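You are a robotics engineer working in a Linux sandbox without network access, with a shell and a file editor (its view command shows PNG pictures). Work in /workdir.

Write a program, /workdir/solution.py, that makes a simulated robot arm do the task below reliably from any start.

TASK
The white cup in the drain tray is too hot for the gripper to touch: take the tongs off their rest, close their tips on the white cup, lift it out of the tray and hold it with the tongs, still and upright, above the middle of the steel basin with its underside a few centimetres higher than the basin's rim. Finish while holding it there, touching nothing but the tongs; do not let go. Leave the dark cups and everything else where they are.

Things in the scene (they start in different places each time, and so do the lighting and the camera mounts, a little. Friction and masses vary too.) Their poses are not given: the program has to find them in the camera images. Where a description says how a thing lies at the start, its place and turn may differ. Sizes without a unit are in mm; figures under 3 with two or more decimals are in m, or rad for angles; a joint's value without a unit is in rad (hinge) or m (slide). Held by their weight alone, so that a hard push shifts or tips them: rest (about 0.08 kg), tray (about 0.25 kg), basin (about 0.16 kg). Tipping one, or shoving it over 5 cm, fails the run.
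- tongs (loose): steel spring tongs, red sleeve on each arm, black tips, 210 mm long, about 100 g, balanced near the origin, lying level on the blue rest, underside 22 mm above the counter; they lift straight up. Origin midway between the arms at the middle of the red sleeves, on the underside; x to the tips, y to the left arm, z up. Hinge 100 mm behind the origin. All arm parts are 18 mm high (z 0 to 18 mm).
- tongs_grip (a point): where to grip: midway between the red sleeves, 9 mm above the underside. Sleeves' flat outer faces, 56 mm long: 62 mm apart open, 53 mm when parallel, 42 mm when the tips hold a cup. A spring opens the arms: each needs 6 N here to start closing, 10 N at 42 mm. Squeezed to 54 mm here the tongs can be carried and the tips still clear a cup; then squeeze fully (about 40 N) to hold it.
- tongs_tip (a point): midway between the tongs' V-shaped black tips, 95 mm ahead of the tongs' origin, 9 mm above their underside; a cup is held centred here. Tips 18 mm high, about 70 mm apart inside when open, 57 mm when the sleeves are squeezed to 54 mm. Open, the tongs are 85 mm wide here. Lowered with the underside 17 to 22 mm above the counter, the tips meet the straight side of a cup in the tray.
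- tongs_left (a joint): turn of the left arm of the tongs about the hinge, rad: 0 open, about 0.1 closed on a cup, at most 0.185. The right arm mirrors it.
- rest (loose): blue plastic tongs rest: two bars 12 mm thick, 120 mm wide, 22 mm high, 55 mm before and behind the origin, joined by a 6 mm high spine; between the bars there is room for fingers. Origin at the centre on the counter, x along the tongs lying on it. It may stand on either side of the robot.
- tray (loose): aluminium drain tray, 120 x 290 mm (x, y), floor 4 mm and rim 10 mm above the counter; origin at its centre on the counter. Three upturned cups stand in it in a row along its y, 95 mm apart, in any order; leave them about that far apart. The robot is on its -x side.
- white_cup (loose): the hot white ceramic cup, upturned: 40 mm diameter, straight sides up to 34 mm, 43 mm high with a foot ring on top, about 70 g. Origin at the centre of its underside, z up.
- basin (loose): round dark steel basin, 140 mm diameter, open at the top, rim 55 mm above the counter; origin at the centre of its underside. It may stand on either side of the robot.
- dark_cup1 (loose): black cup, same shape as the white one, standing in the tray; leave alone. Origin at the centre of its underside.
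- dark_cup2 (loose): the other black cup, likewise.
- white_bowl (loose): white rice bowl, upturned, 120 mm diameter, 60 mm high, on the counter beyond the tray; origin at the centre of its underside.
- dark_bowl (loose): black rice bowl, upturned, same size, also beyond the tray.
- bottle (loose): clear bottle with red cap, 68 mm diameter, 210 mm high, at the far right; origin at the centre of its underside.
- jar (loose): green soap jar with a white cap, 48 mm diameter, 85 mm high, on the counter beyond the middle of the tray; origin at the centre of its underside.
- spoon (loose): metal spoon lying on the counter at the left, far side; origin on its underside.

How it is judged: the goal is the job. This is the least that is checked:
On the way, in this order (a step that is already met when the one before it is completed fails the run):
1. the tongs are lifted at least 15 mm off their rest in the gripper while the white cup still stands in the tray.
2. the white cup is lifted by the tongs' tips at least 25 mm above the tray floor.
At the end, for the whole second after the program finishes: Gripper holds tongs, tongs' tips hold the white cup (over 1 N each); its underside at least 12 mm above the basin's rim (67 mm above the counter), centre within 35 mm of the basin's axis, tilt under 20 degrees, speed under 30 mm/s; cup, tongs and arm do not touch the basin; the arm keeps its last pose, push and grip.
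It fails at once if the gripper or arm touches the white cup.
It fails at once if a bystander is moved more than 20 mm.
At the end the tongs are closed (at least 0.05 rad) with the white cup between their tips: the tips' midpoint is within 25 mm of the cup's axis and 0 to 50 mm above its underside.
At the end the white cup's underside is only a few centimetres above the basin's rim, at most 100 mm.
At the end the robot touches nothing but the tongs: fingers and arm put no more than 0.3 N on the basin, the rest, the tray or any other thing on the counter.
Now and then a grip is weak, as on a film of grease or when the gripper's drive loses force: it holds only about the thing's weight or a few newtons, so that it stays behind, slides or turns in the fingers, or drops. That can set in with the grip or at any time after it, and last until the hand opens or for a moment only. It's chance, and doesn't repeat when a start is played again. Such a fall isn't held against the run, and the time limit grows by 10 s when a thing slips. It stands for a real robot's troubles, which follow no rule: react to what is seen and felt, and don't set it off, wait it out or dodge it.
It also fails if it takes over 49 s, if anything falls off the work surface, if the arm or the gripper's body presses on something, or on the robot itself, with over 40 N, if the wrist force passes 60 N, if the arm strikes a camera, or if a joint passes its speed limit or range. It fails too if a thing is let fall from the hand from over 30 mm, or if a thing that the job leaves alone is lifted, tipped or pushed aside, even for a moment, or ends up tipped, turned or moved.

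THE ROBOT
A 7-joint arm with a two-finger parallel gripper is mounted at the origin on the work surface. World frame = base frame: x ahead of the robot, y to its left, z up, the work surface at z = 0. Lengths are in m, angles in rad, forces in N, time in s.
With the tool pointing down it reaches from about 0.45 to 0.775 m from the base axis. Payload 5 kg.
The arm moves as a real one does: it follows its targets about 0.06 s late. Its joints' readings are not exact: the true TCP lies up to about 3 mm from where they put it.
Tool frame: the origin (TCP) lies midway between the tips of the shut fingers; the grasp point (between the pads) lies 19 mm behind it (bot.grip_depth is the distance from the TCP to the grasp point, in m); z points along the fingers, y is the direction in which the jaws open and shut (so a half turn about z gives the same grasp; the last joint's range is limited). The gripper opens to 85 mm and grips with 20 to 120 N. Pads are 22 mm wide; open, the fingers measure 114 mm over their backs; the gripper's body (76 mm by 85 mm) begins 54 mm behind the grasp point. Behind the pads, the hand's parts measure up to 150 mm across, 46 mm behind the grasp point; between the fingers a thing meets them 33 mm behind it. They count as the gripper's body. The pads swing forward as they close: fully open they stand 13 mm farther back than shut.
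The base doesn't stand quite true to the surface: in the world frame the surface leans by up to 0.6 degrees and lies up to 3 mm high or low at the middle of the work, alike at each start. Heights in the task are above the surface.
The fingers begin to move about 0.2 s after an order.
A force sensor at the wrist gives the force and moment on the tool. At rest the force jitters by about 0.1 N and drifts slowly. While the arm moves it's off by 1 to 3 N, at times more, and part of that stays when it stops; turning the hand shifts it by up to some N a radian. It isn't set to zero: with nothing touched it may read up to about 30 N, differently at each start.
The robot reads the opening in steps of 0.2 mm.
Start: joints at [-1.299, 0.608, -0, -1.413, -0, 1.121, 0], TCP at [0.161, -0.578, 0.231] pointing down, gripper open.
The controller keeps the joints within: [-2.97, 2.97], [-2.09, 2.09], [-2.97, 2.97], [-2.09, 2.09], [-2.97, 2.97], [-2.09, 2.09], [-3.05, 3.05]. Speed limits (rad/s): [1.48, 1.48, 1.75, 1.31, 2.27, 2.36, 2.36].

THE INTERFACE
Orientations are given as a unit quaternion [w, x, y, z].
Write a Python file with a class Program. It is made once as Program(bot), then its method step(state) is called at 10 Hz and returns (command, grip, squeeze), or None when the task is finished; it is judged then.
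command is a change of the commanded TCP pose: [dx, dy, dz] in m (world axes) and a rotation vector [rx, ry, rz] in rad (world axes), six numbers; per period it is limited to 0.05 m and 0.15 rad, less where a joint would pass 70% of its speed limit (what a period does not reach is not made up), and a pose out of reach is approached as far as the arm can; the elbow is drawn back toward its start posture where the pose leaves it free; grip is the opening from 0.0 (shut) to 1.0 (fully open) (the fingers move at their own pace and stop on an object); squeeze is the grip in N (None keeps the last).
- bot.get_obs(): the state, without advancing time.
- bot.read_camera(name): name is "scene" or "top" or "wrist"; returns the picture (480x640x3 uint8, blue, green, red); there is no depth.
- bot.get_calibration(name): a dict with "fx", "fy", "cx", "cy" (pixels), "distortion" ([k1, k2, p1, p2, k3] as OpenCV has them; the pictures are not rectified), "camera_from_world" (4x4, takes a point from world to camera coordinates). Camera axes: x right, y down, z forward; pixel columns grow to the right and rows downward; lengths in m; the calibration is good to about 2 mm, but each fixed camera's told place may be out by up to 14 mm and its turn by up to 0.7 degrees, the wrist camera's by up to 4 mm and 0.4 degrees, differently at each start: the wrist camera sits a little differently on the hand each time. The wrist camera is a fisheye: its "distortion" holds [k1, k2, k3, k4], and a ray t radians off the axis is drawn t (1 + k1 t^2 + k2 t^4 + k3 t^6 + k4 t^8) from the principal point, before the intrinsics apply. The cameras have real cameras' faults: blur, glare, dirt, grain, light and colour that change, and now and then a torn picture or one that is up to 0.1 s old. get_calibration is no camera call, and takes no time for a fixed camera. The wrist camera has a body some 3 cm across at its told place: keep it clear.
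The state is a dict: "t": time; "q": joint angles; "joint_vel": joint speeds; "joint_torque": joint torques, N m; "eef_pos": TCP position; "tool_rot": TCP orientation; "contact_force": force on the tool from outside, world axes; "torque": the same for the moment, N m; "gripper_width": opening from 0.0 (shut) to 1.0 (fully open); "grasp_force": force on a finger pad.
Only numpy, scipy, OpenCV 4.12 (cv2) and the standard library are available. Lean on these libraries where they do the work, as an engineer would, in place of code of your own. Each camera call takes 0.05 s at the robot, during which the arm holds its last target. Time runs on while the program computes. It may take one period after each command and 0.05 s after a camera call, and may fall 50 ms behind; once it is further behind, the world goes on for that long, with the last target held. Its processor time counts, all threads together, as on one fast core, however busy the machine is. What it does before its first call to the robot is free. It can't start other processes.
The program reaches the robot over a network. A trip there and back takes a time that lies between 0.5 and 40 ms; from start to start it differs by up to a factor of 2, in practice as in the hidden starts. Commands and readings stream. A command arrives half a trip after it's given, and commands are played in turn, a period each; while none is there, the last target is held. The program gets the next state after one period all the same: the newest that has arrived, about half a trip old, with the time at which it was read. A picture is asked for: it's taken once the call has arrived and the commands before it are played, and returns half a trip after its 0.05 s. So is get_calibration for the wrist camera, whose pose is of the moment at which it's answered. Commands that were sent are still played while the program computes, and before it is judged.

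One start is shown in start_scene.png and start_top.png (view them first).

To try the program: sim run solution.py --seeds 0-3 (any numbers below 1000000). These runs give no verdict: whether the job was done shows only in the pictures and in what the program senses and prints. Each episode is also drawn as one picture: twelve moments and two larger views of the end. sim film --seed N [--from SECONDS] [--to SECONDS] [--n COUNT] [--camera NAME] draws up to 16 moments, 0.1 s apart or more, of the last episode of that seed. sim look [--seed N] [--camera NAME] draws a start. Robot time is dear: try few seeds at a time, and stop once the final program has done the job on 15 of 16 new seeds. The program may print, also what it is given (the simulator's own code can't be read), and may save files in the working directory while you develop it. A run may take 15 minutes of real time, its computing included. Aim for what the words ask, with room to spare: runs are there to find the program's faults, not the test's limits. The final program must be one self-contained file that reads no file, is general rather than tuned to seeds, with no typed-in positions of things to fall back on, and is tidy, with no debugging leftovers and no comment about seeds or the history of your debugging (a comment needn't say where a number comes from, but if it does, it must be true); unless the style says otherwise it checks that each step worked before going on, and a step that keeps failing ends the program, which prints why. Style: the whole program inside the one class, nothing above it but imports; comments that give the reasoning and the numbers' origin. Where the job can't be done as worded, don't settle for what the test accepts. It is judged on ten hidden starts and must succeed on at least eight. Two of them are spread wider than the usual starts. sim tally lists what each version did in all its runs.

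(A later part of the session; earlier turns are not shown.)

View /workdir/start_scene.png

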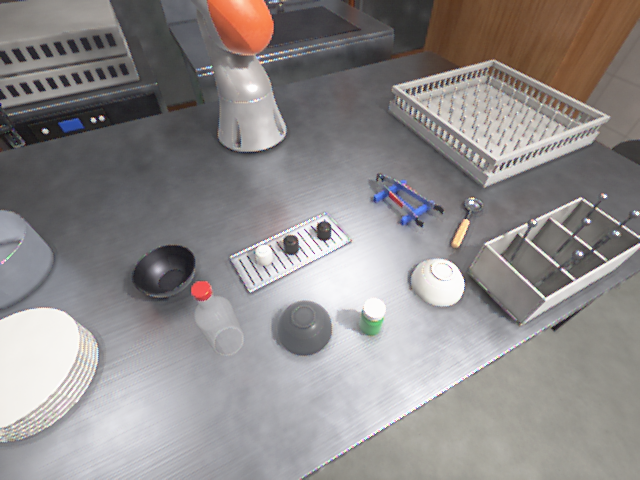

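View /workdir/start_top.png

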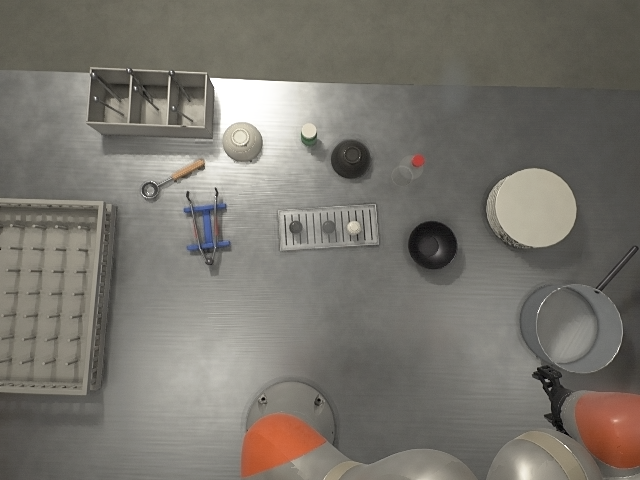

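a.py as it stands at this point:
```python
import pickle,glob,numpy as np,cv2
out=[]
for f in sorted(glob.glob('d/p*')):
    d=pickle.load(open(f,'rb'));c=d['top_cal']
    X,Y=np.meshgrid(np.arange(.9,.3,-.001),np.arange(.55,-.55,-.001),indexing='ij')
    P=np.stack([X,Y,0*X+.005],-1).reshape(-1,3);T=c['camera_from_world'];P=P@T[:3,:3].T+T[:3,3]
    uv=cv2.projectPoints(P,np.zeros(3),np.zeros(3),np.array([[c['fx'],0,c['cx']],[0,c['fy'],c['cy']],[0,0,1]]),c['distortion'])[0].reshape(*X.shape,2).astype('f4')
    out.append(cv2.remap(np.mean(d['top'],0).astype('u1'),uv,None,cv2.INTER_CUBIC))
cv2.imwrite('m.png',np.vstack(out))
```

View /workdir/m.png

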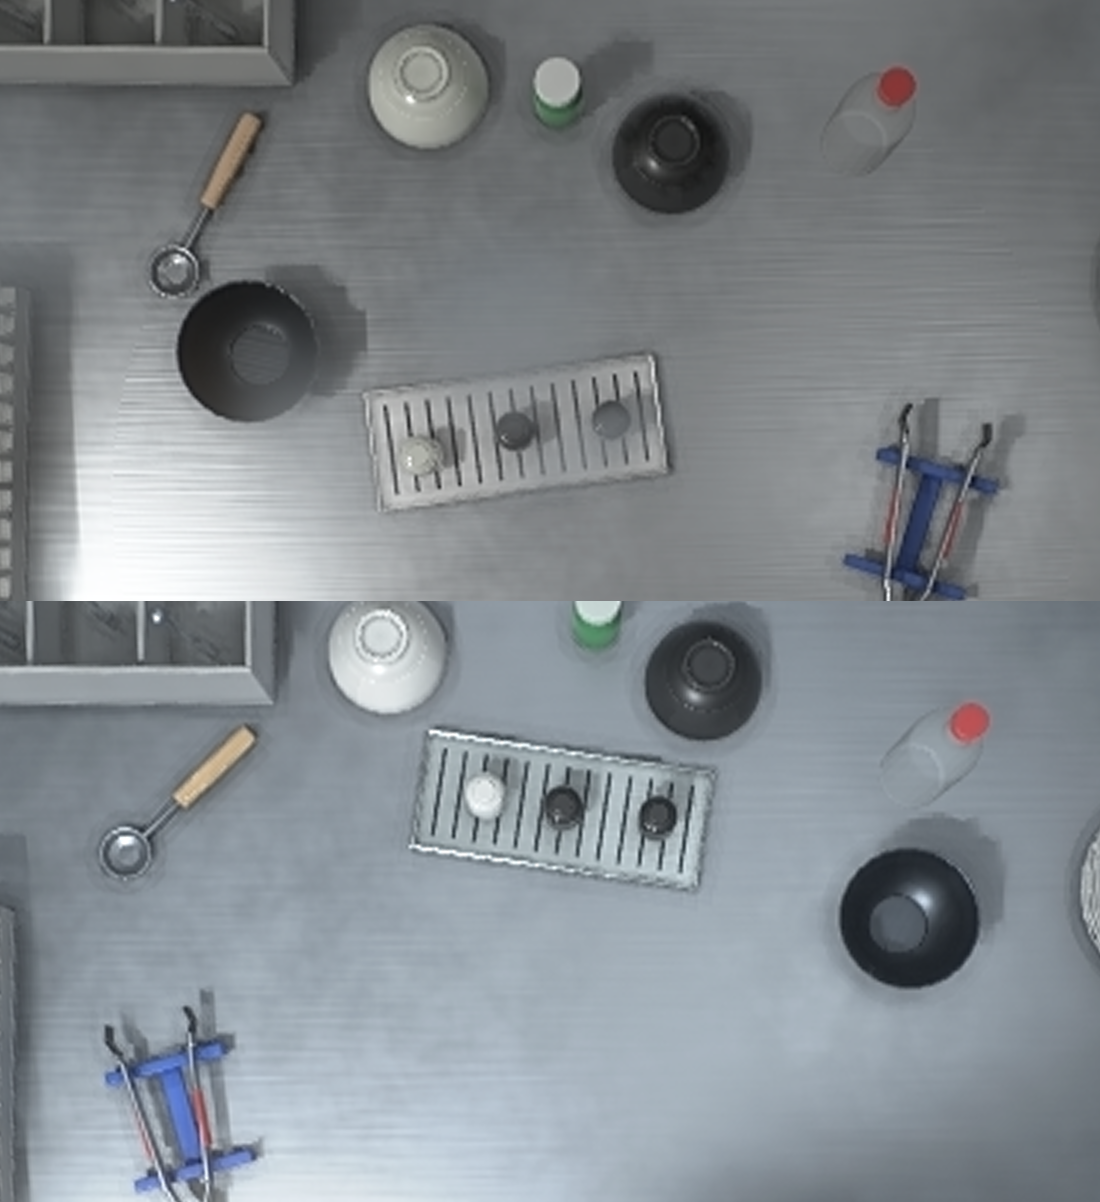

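```bash
cd /workdir; cat > base.py <<'E'
import cv2
import numpy as np
from scipy.spatial.transform import Rotation as Rot
from scipy import ndimage, optimize
class Base:
    @staticmethod
    def rz(a):
        c, s = np.cos(a), np.sin(a)
        return np.array([[c, -s, 0], [s, c, 0], [0, 0, 1.0]])
    @staticmethod
    def project(cal, pts):
        T = cal['camera_from_world']
        p = np.asarray(pts, float) @ T[:3, :3].T + T[:3, 3]
        r = np.hypot(p[..., 0], p[..., 1]) + 1e-12
        k = cal['distortion']
        if len(k) == 4:
            t = np.arctan2(r, p[..., 2]); d = t * np.polyval([*k[::-1], 1], t * t)
        else:
            t = r / p[..., 2]; d = t * np.polyval([k[4], k[1], k[0], 1], t * t)
        return np.stack([cal['fx'] * d / r * p[..., 0] + cal['cx'], cal['fy'] * d / r * p[..., 1] + cal['cy']], -1)
    @staticmethod
    def grid(c, half, res):
        ax = [np.arange(-round(h / res), round(h / res) + 1) * res + m for m, h in zip(c, half)]
        return np.stack(np.meshgrid(*ax, indexing='ij'), -1)
    def sample(self, img, cal, xy, z):
        P = np.dstack([xy, np.full(xy.shape[:2], z)])
        return cv2.remap(img, self.project(cal, P).astype('f4'), None, cv2.INTER_LINEAR, borderMode=cv2.BORDER_REPLICATE)
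    def match(self, feat, xy, shape, half, angles, floor):
        res = xy[1, 0, 0] - xy[0, 0, 0]
        g = self.grid((0, 0), half, res); n, m = g.shape[:2]
        mean = cv2.blur(feat, (m, n))
        sd = np.sqrt(np.maximum(cv2.blur(feat * feat, (m, n)) - mean * mean, 0)) + floor
        best = (-1,)
        for a in angles:
            l = g @ self.rz(a)[:2, :2]
            t = shape(l[..., 0], l[..., 1]).astype('f4'); t = (t - t.mean()) / (t.std() * t.size)
            s = cv2.filter2D(feat, -1, t) / sd
            i = np.unravel_index(s.argmax(), s.shape)
            if s[i] > best[0]: best = (s[i], xy[i], a)
        return best
    def coarse(self, img, cal):
        xy = self.grid((.6, 0), (.4, .62), .003)
        im = self.sample(img.astype('f4'), cal, xy, .01)
        b, g, r = cv2.split(cv2.GaussianBlur(im, (0, 0), .8))
        blue = (b - (r + g) / 2) / (b + 30)
        blue -= cv2.blur(blue, (41, 41))
        H = lambda x, y: ((abs(abs(x) - .055) < .007) & (abs(y) < .06)) | ((abs(x) < .055) & (abs(y) < .011))
        rest = self.match(blue, xy, H, (.09, .09), np.radians(np.arange(-88, 89, 6)), .005)
        grey = im.mean(2)
        hp = cv2.GaussianBlur(grey, (0, 0), 2.5) - cv2.GaussianBlur(grey, (0, 0), .6)
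        hp /= np.sqrt(cv2.GaussianBlur(hp * hp, (0, 0), 4)) + 2
        S = lambda x, y: np.cos(y / .021 * 2 * np.pi) * (abs(x) < .045) * (abs(y) < .1365)
        tray = self.match(hp, xy, S, (.1, .16), np.radians(np.arange(-36, 37, 3)), .05)
        return rest, tray, self.disc(img, cal, xy, .055, .07)
    def disc(self, img, cal, xy, z, rad):
        res = xy[1, 0, 0] - xy[0, 0, 0]
        grey = cv2.GaussianBlur(self.sample(img.astype('f4').mean(2), cal, xy, z), (0, 0), 1)
        gx, gy = np.gradient(grey); n = np.hypot(gx, gy) + 2
        k = self.grid((0, 0), (rad + 3 * res,) * 2, res); r = np.linalg.norm(k, axis=2) + 1e-9
        w = np.exp(-.5 * ((r - rad) / res) ** 2); w /= w.sum()
        s = cv2.filter2D(gx / n, -1, (w * k[..., 0] / r).astype('f4')) + cv2.filter2D(gy / n, -1, (w * k[..., 1] / r).astype('f4'))
        i = np.unravel_index(s.argmax(), s.shape)
        s2=s.copy(); s2[np.linalg.norm(xy-xy[i],axis=2)<.04]=0
        return s[i], xy[i], s2.max()
E
cat > a.py <<'E'
import pickle,glob,numpy as np,cv2,time
from base import *
np.set_printoptions(precision=3,suppress=True)
c=pickle.load(open(sorted(glob.glob('d/p*'))[0],'rb'))['top_cal'];B=Base()
for s in range(48):
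    t=time.process_time();r,tr,b=B.coarse(cv2.imread(f'looks/top_{s}.png'),c)
    print(s,'rest %.2f'%r[0],r[1],'%4.0f r=%.2f'%(np.degrees(r[2]),np.hypot(*r[1])),' tray %.2f'%tr[0],tr[1],'%4.0f'%np.degrees(tr[2]),' basin %.2f %.2f'%(b[0],b[2]),b[1],'%.2f'%np.hypot(*b[1]),'%.2f'%(time.process_time()-t))
E
python3 a.py
```

```text
0 rest 0.79 [ 0.378 -0.366]  -16 r=0.53  tray 0.49 [0.465 0.033]    9  basin 0.77 0.66 [0.543 0.291] 0.62 0.53
1 rest 0.78 [0.393 0.375]   14 r=0.54  tray 0.47 [ 0.696 -0.015]   -9  basin 0.88 0.68 [ 0.579 -0.354] 0.68 0.50
2 rest 0.79 [ 0.372 -0.387]  -16 r=0.54  tray 0.44 [ 0.639 -0.03 ]   12  basin 0.85 0.65 [0.555 0.342] 0.65 0.51
3 rest 0.77 [0.504 0.39 ]    2 r=0.64  tray 0.46 [ 0.699 -0.006]   -6  basin 0.87 0.66 [ 0.444 -0.315] 0.54 0.48
4 rest 0.79 [ 0.45  -0.243]  -10 r=0.51  tray 0.48 [ 0.624 -0.042]   12  basin 0.84 0.65 [0.426 0.405] 0.59 0.50
5 rest 0.75 [0.495 0.309]   -4 r=0.58  tray 0.48 [ 0.657 -0.018]   -3  basin 0.88 0.70 [ 0.54  -0.378] 0.66 0.50
6 rest 0.80 [ 0.45  -0.351]   -4 r=0.57  tray 0.50 [ 0.627 -0.042]  -12  basin 0.89 0.70 [0.591 0.384] 0.70 0.50
7 rest 0.81 [0.54  0.312]  -10 r=0.62  tray 0.47 [0.606 0.006]    9  basin 0.88 0.73 [ 0.519 -0.393] 0.65 0.51
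8 rest 0.79 [ 0.432 -0.303]    8 r=0.53  tray 0.48 [0.528 0.105]   -6  basin 0.83 0.59 [0.408 0.36 ] 0.54 0.50
9 rest 0.75 [0.444 0.405]    8 r=0.60  tray 0.48 [ 0.567 -0.087]   -6  basin 0.92 0.69 [ 0.585 -0.33 ] 0.67 0.52
10 rest 0.81 [ 0.459 -0.294]  -10 r=0.55  tray 0.47 [ 0.681 -0.042]   -6  basin 0.81 0.60 [0.477 0.189] 0.51 0.51
11 rest 0.80 [ 0.528 -0.342]  -16 r=0.63  tray 0.50 [ 0.531 -0.084]    3  basin 0.82 0.67 [0.453 0.294] 0.54 0.51
12 rest 0.78 [0.576 0.294]  -10 r=0.65  tray 0.49 [ 0.492 -0.036]    0  basin 0.87 0.67 [ 0.513 -0.27 ] 0.58 0.51
13 rest 0.77 [0.441 0.231]   -4 r=0.50  tray 0.45 [ 0.591 -0.039]    3  basin 0.88 0.66 [ 0.42  -0.291] 0.51 0.51
14 rest 0.77 [0.462 0.333]   14 r=0.57  tray 0.48 [ 0.633 -0.027]   -6  basin 0.87 0.64 [ 0.414 -0.285] 0.50 0.63
15 rest 0.81 [ 0.45  -0.246]  -16 r=0.51  tray 0.44 [ 0.654 -0.153]    0  basin 0.87 0.68 [0.579 0.267] 0.64 0.71
16 rest 0.79 [0.513 0.177]   -4 r=0.54  tray 0.45 [ 0.492 -0.078]    3  basin 0.89 0.65 [ 0.435 -0.321] 0.54 0.70
17 rest 0.79 [ 0.531 -0.267]   -4 r=0.59  tray 0.47 [0.549 0.03 ]    0  basin 0.87 0.65 [0.498 0.321] 0.59 0.71
18 rest 0.77 [0.489 0.375]  -10 r=0.62  tray 0.51 [0.684 0.087]    6  basin 0.92 0.66 [ 0.483 -0.249] 0.54 0.70
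19 rest 0.81 [0.483 0.258]  -16 r=0.55  tray 0.48 [ 0.597 -0.093]    0  basin 0.85 0.64 [ 0.354 -0.252] 0.43 0.72
20 rest 0.77 [0.438 0.387]    2 r=0.58  tray 0.44 [ 0.546 -0.081]    6  basin 0.79 0.64 [ 0.477 -0.372] 0.60 0.69
21 rest 0.81 [ 0.54 -0.24]  -16 r=0.59  tray 0.50 [0.537 0.096]   -6  basin 0.88 0.60 [0.396 0.294] 0.49 0.70
22 rest 0.78 [0.513 0.384]    2 r=0.64  tray 0.48 [ 0.591 -0.09 ]   -3  basin 0.86 0.76 [ 0.438 -0.339] 0.55 0.72
23 rest 0.78 [ 0.444 -0.399]  -16 r=0.60  tray 0.45 [ 0.654 -0.036]    0  basin 0.87 0.57 [0.588 0.354] 0.69 0.69
24 rest 0.79 [0.414 0.402]    2 r=0.58  tray 0.47 [0.636 0.084]  -12  basin 0.85 0.62 [ 0.549 -0.291] 0.62 0.50
25 rest 0.78 [ 0.459 -0.411]   -4 r=0.62  tray 0.44 [ 0.546 -0.057]    3  basin 0.85 0.65 [0.477 0.219] 0.52 0.63
26 rest 0.78 [ 0.498 -0.363]    8 r=0.62  tray 0.46 [0.594 0.042]    0  basin 0.86 0.68 [0.585 0.276] 0.65 0.76
27 rest 0.79 [0.432 0.345]   -4 r=0.55  tray 0.46 [ 0.618 -0.135]    6  basin 0.86 0.69 [ 0.48  -0.309] 0.57 0.75
28 rest 0.81 [ 0.429 -0.282]  -16 r=0.51  tray 0.45 [0.594 0.084]   -6  basin 0.84 0.66 [0.54  0.339] 0.64 0.75
29 rest 0.79 [ 0.555 -0.249]   -4 r=0.61  tray 0.47 [0.513 0.114]    9  basin 0.86 0.68 [0.375 0.336] 0.50 0.76
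30 rest 0.78 [ 0.507 -0.423]    2 r=0.66  tray 0.50 [ 0.585 -0.063]    3  basin 0.88 0.70 [0.513 0.297] 0.59 0.75
31 rest 0.80 [0.441 0.291]    2 r=0.53  tray 0.45 [ 0.555 -0.045]   -3  basin 0.86 0.64 [ 0.537 -0.288] 0.61 0.75
32 rest 0.66 [0.552 0.264]   -4 r=0.61  tray 0.50 [ 0.507 -0.117]   -3  basin 0.81 0.63 [ 0.36  -0.258] 0.44 0.75
33 rest 0.81 [0.486 0.279]  -10 r=0.56  tray 0.48 [ 0.483 -0.003]    6  basin 0.88 0.65 [ 0.513 -0.285] 0.59 0.73
34 rest 0.81 [ 0.396 -0.369]    8 r=0.54  tray 0.47 [ 0.54  -0.096]    9  basin 0.83 0.62 [0.408 0.33 ] 0.52 0.73
35 rest 0.78 [0.546 0.165]   14 r=0.57  tray 0.51 [ 0.504 -0.132]   -9  basin 0.89 0.69 [ 0.459 -0.396] 0.61 0.73
36 rest 0.79 [ 0.498 -0.222]   -4 r=0.55  tray 0.47 [0.51  0.051]   -6  basin 0.91 0.63 [0.441 0.339] 0.56 0.74
37 rest 0.65 [0.486 0.318]    8 r=0.58  tray 0.47 [ 0.462 -0.03 ]   -3  basin 0.90 0.72 [ 0.591 -0.285] 0.66 0.73
38 rest 0.79 [ 0.432 -0.312]    2 r=0.53  tray 0.47 [ 0.654 -0.111]   -3  basin 0.87 0.67 [0.531 0.294] 0.61 0.74
39 rest 0.77 [0.429 0.282]  -10 r=0.51  tray 0.49 [0.6   0.009]    0  basin 0.73 0.68 [ 0.414 -0.213] 0.47 0.74
40 rest 0.78 [0.513 0.3  ]  -16 r=0.59  tray 0.52 [0.645 0.069]   -6  basin 0.91 0.69 [ 0.537 -0.261] 0.60 0.73
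41 rest 0.81 [ 0.465 -0.318]   14 r=0.56  tray 0.47 [ 0.504 -0.03 ]   12  basin 0.85 0.47 [0.567 0.21 ] 0.60 0.72
42 rest 0.79 [ 0.516 -0.318]    8 r=0.61  tray 0.45 [ 0.606 -0.036]    0  basin 0.84 0.64 [0.501 0.408] 0.65 0.62
43 rest 0.79 [ 0.561 -0.3  ]   14 r=0.64  tray 0.49 [0.558 0.024]   -6  basin 0.78 0.61 [0.579 0.387] 0.70 0.52
44 rest 0.77 [ 0.435 -0.312]   14 r=0.54  tray 0.46 [0.597 0.027]    6  basin 0.82 0.70 [0.39  0.414] 0.57 0.50
45 rest 0.76 [ 0.504 -0.414]   14 r=0.65  tray 0.47 [ 0.651 -0.066]    9  basin 0.87 0.68 [0.579 0.252] 0.63 0.52
46 rest 0.78 [ 0.474 -0.378]    8 r=0.61  tray 0.49 [ 0.609 -0.048]   -9  basin 0.75 0.65 [0.588 0.327] 0.67 0.50
47 rest 0.78 [ 0.456 -0.381]  -10 r=0.59  tray 0.53 [0.555 0.012]   -3  basin 0.85 0.66 [0.489 0.312] 0.58 0.52
```

```bash
cd /workdir; cat > mot.py <<'E'
class Mot(Base):
    def __init__(self, bot):
        self.bot = bot; self.s = bot.get_obs(); self.grip, self.squeeze = 1.0, 40.0
        self.pos = np.array(self.s['eef_pos']); R = self.tool()[:3, :3]; self.yaw = np.arctan2(R[1, 0], R[0, 0])
        self.mount = bot.get_calibration('wrist')['camera_from_world'] @ self.tool()
        self.wcal = bot.get_calibration('wrist')
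        self.log=[]; self.shots=[]
        self.job = self.run()
    def step(self, st):
        self.s = st; self.log.append((st,self.pos.copy(),self.yaw,self.grip))
        c = next(self.job, None)
        if c is None:
            import pickle,time
            pickle.dump((self.log,self.shots),open(f'd/r{time.time():.0f}.pkl','wb')); return None
        return c, self.grip, self.squeeze
    def tool(self):
        T = np.eye(4); T[:3, :3] = Rot.from_quat(self.s['tool_rot'], scalar_first=True).as_matrix(); T[:3, 3] = self.s['eef_pos']; return T
    def wait(self, n):
        for _ in range(n): yield np.zeros(6)
    def move(self, goal, yaw, speed=.4):
        u = np.linspace(0, 1, 41)[:, None]
        pol = lambda p, y: np.array([np.hypot(p[0], p[1]), np.arctan2(p[1], p[0]), p[2], y])
        r, th, z, ya = (pol(self.pos, self.yaw) * (1 - u) + pol(goal, yaw) * u).T
        path = np.stack([r * np.cos(th), r * np.sin(th), z, ya], 1)
        h = z + .299 - .36
        q4 = np.arccos(np.clip((r * r + h * h - .42 ** 2 - .4 ** 2) / (2 * .42 * .4), -1, 1))
        q2 = np.arctan2(r, h) - np.arctan2(.4 * np.sin(q4), .42 + .4 * np.cos(q4))
        q = np.stack([th, q2, q4, q2 + q4, ya - th], 1)
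        dt = np.maximum((abs(np.diff(q, axis=0)) / (.6 * np.array([1.48, 1.48, 1.31, 2.36, 2.36]))).max(1), np.linalg.norm(np.diff(path[:, :3], axis=0), axis=1) / speed) + 1e-6
        t = np.r_[0, np.cumsum(dt)]
        v = np.convolve(np.ones(int(np.ceil(t[-1] / .1))), [1, 2, 2, 1])
        for at in np.cumsum(v) / v.sum() * t[-1]:
            p = np.array([np.interp(at, t, c) for c in path.T])
            cmd = np.r_[p[:3] - self.pos, 0, 0, p[3] - self.yaw]
            self.pos, self.yaw = p[:3], p[3]
            yield cmd
    def shot(self, tag, n=1):
        for _ in range(n):
            im = self.bot.read_camera('wrist'); cal = self.bot.get_calibration('wrist')
            self.shots.append((tag, im, cal, self.bot.get_obs()))
        print(tag, round(self.s['t'],2), np.round((self.s['eef_pos'] - self.pos) * 1e3, 1), round(self.s['gripper_width']*85,1), round(self.s['grasp_force'],1), np.round(self.s['contact_force'],1))
E
cat > g1.py <<'E'
class Program(Mot):
    def run(self):
        im=self.bot.read_camera('top'); cal=self.bot.get_calibration('top'); self.shots.append(('top',im,cal,self.s))
        rest, tray, basin = self.coarse(im, cal); print(rest,tray,basin)
        yield from self.move(self.pos+[0,0,.04], self.yaw)
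        for name,(s,p,a),zs,back in sorted([('rest',rest,(.2,.14,.1,.07),0),('tray',tray,(.2,.14,.1),.07),('basin',(0,basin[1],np.arctan2(basin[1][1],basin[1][0])),(.2,),.07)],key=lambda e:e[1][1][1]):
            p=p-back*np.array([np.cos(a),np.sin(a)])
            for z in zs:
                yield from self.move(np.r_[p,z],a); yield from self.wait(3); self.shot(name)
            yield from self.move(np.r_[p,.2],a)
E
cat base.py mot.py g1.py > t.py; sim run t.py --seeds 1-2
cat > show.py <<'E'
import pickle,glob,sys,cv2,numpy as np
f=sorted(glob.glob('d/r*'))[int(sys.argv[1])];log,sh=pickle.load(open(f,'rb'))
ims=[cv2.putText(s[1].copy(),f'{i} {s[0]}',(5,20),0,.7,(0,255,255),2) for i,s in enumerate(sh)]
if len(sys.argv)>2: ims=[ims[int(i)] for i in sys.argv[2].split(',')]
while len(ims)%3: ims.append(ims[0]*0)
cv2.imwrite('m.png',np.vstack([np.hstack(ims[i:i+3]) for i in range(0,len(ims),3)]))
E
python3 show.py -2; cp m.png m0.png; python3 show.py -1
```

View /workdir/m0.png

View /workdir/m.png

```text
seed 1: ran (13.5 s, 0.19 s of it while the program computed)
  peaks (forces smoothed over 0.04 s; joint_speed as a share of its limit): {'wrist_N': 3.53, 'joint_speed': 0.39}
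  printed:
    (np.float32(0.7878235), array([0.384, 0.369]), np.float64(0.24434609527920614)) (np.float32(0.458827), array([ 0.69 , -0.012]), np.float64(-0.15707963267948966)) (np.float32(0.86564815), array([ 0.576, -0.345]), np.float32(0.6612728))
    basin 2.59 [-0.  0. -0.] 85.0 0.0 [ 1.5 -7.6 -4.2]
    tray 4.58 [-0. -0.  0.] 85.0 0.0 [ 1.5 -7.8 -4.2]
    tray 5.47 [-0.  0. -0.] 85.0 0.0 [ 1.5 -7.3 -3.5]
    tray 6.35 [-0. -0.  0.] 85.0 0.0 [ 1.3 -7.7 -4.1]
    rest 8.84 [-0. -0.  0.] 85.0 0.0 [ 1.5 -7.3 -3.7]
    rest 9.72 [-0. -0.  0.] 85.0 0.0 [ 1.9 -7.6 -3.5]
    rest 10.62 [-0. -0. -0.] 85.0 0.0 [ 1.9 -7.2 -3.6]
    rest 11.4 [ 0. -0.  0.] 85.0 0.0 [ 1.7 -7.7 -3.5]
seed 2: ran (13.32 s, 0.17 s of it while the program computed)
  peaks (forces smoothed over 0.04 s; joint_speed as a share of its limit): {'wrist_N': 3.35, 'joint_speed': 0.4}
  printed:
    (np.float32(0.80417466), array([ 0.369, -0.351]), np.float64(-0.2792526803190927)) (np.float32(0.4585721), array([0.639, 0.   ]), np.float64(0.20943951023931956)) (np.float32(0.85672826), array([0.552, 0.372]), np.float32(0.6301619))
    rest 2.28 [-0.  0. -0.] 85.0 0.0 [ -0.5  -3.5 -12.7]
    rest 3.18 [-0. -0.  0.] 85.0 0.0 [ -0.2  -3.2 -12.9]
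    rest 4.09 [-0. -0. -0.] 85.0 0.0 [ -0.1  -3.1 -12.3]
    rest 4.89 [-0. -0. -0.] 85.0 0.0 [ -0.   -3.5 -12.7]
    tray 7.39 [-0. -0. -0.] 85.0 0.0 [ -1.   -2.9 -12.5]
    tray 8.3 [-0. -0. -0.] 85.0 0.0 [ -0.5  -2.7 -12.4]
    tray 9.2 [-0. -0. -0.] 85.0 0.0 [ -0.4  -2.9 -12.8]
    basin 11.5 [-0.  0. -0.] 85.0 0.0 [ -0.6  -3.2 -12.4]
seed 1 drawn, picture: /workdir/pics/film_4_1.png
seed 2 drawn, picture: /workdir/pics/film_4_2.png
2 run
Traceback (most recent call last):
  File "/workdir/show.py", line 2, in <module>
    f=sorted(glob.glob('d/r*'))[int(sys.argv[1])];log,sh=pickle.load(open(f,'rb'))
      ~~~~~~~~~~~~~~~~~~~~~~~~~^^^^^^^^^^^^^^^^^^
IndexError: list index out of range
```

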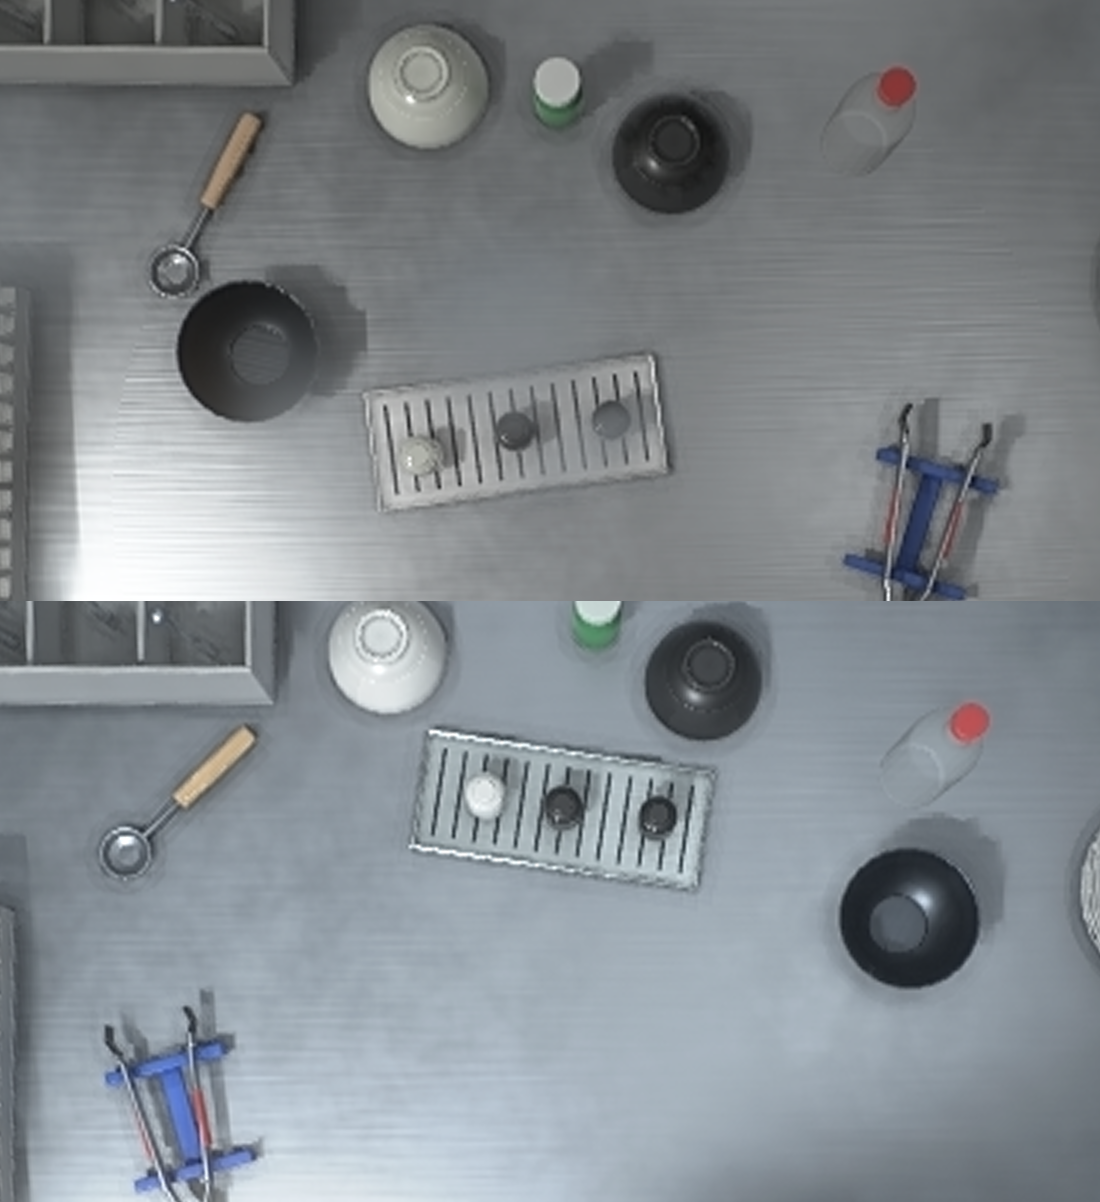

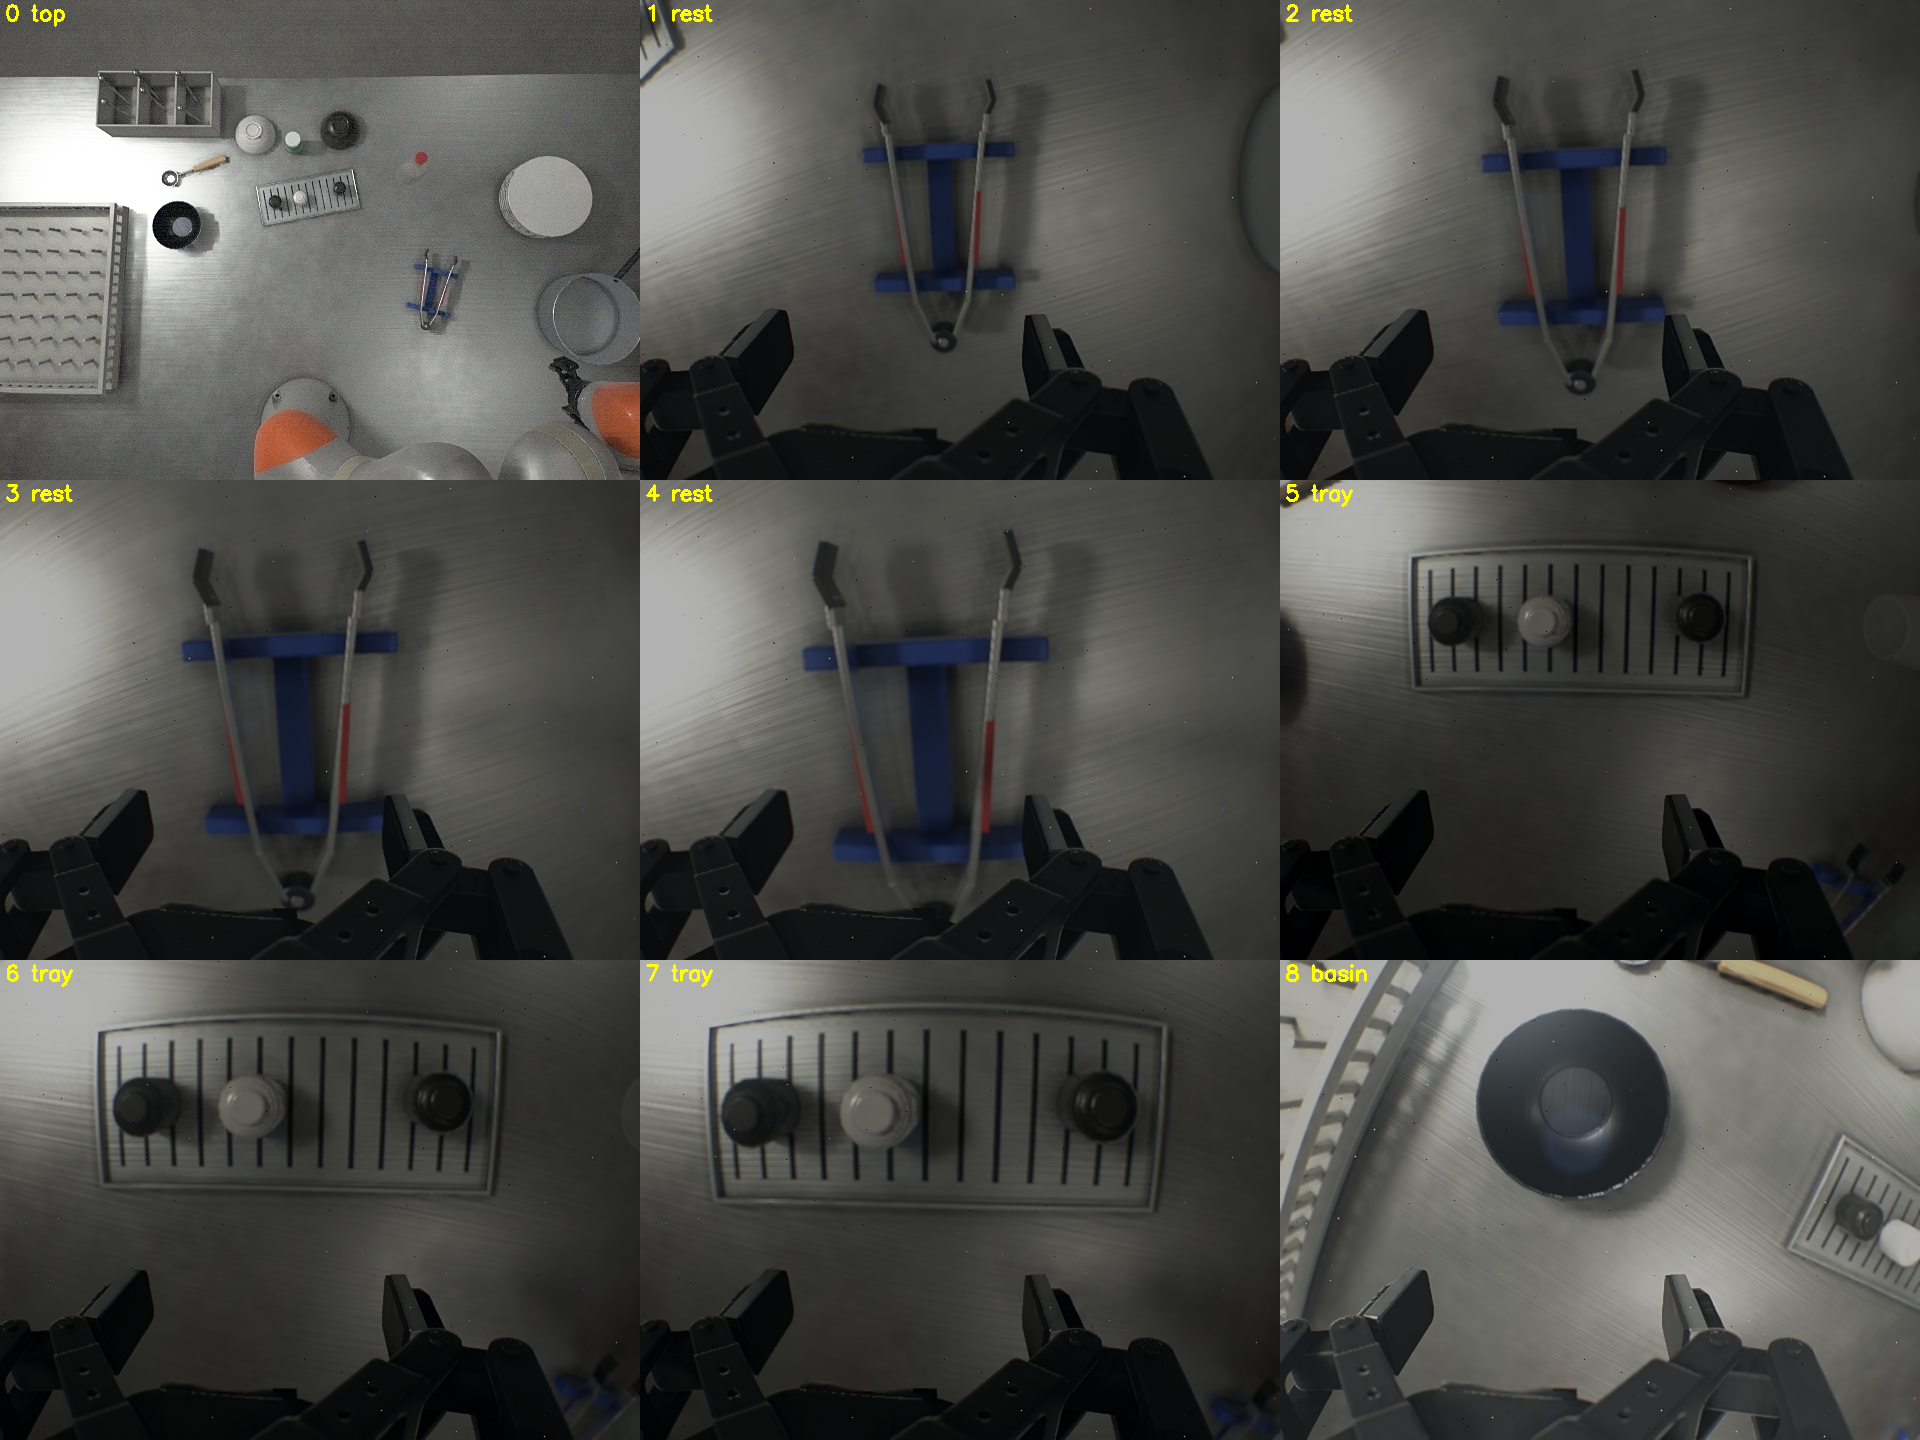

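```bash
cd /workdir; sed -i "s/time.time():.0f}/time.time():.0f}_{os.getpid()}_{int(abs(self.log[0][0][\"contact_force\"][0])*100)}/; s/import pickle,time/import pickle,time,os/" mot.py; cat > a.py <<'E'
import pickle,glob,numpy as np,cv2,time
from base import *
np.set_printoptions(precision=4,suppress=True)
log,sh=pickle.load(open(sorted(glob.glob('d/r*'))[0],'rb'));B=Base()
for i in (1,2,3,4):
    tag,im,cal,st=sh[i]
    xy=B.grid((.37,-.351),(.1,.1),.001)
    f=B.sample(im.astype('f4'),cal,xy,.022);b,g,r=cv2.split(f);blue=(b-(r+g)/2)/(b+20)
    H = lambda x, y: ((abs(abs(x) - .055) < .006) & (abs(y) < .06)) | ((abs(x) < .055) & (abs(y) < .009))
    m=B.match(blue,xy,H,(.08,.08),np.radians(np.arange(-20,-8,.5)),.005);print(m)
out=[]
for i,z in ((4,.04),(3,.04)):
    tag,im,cal,st=sh[i]
    g=B.grid((0,0),(.125,.07),.0002)[::-1,::-1]
    xy=g@B.rz(m[2])[:2,:2].T+m[1]
    f=(B.sample(im.astype('f4')/255,cal,xy,z)**.7*400).clip(0,255).astype('u1')
    for k in range(25,1251,50): f[k,::6]=(0,255,255)
    for k in range(0,701,50): f[::6,k]=(0,255,255)
    f[625,::2]=255;f[::2,350]=255
    out.append(f)
    print(np.linalg.inv(cal['camera_from_world'])[:3,3])
cv2.imwrite('m.png',np.hstack(out))
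cv2.imwrite('m0.png',cv2.resize((sh[7][1][30:270,50:540]*1.8).clip(0,255).astype('u1'),None,fx=3.5,fy=3.5,interpolation=cv2.INTER_CUBIC))
E
python3 a.py
```

View /workdir/m.png

View /workdir/m0.png

```text
(np.float32(0.8377822), array([ 0.362, -0.358]), np.float64(-0.24434609527920614))
(np.float32(0.81327814), array([ 0.362, -0.358]), np.float64(-0.24434609527920614))
(np.float32(0.78828824), array([ 0.361, -0.358]), np.float64(-0.24434609527920614))
(np.float32(0.77499014), array([ 0.361, -0.358]), np.float64(-0.24434609527920614))
[ 0.431  -0.3921  0.2126]
[ 0.431  -0.3921  0.2426]
```

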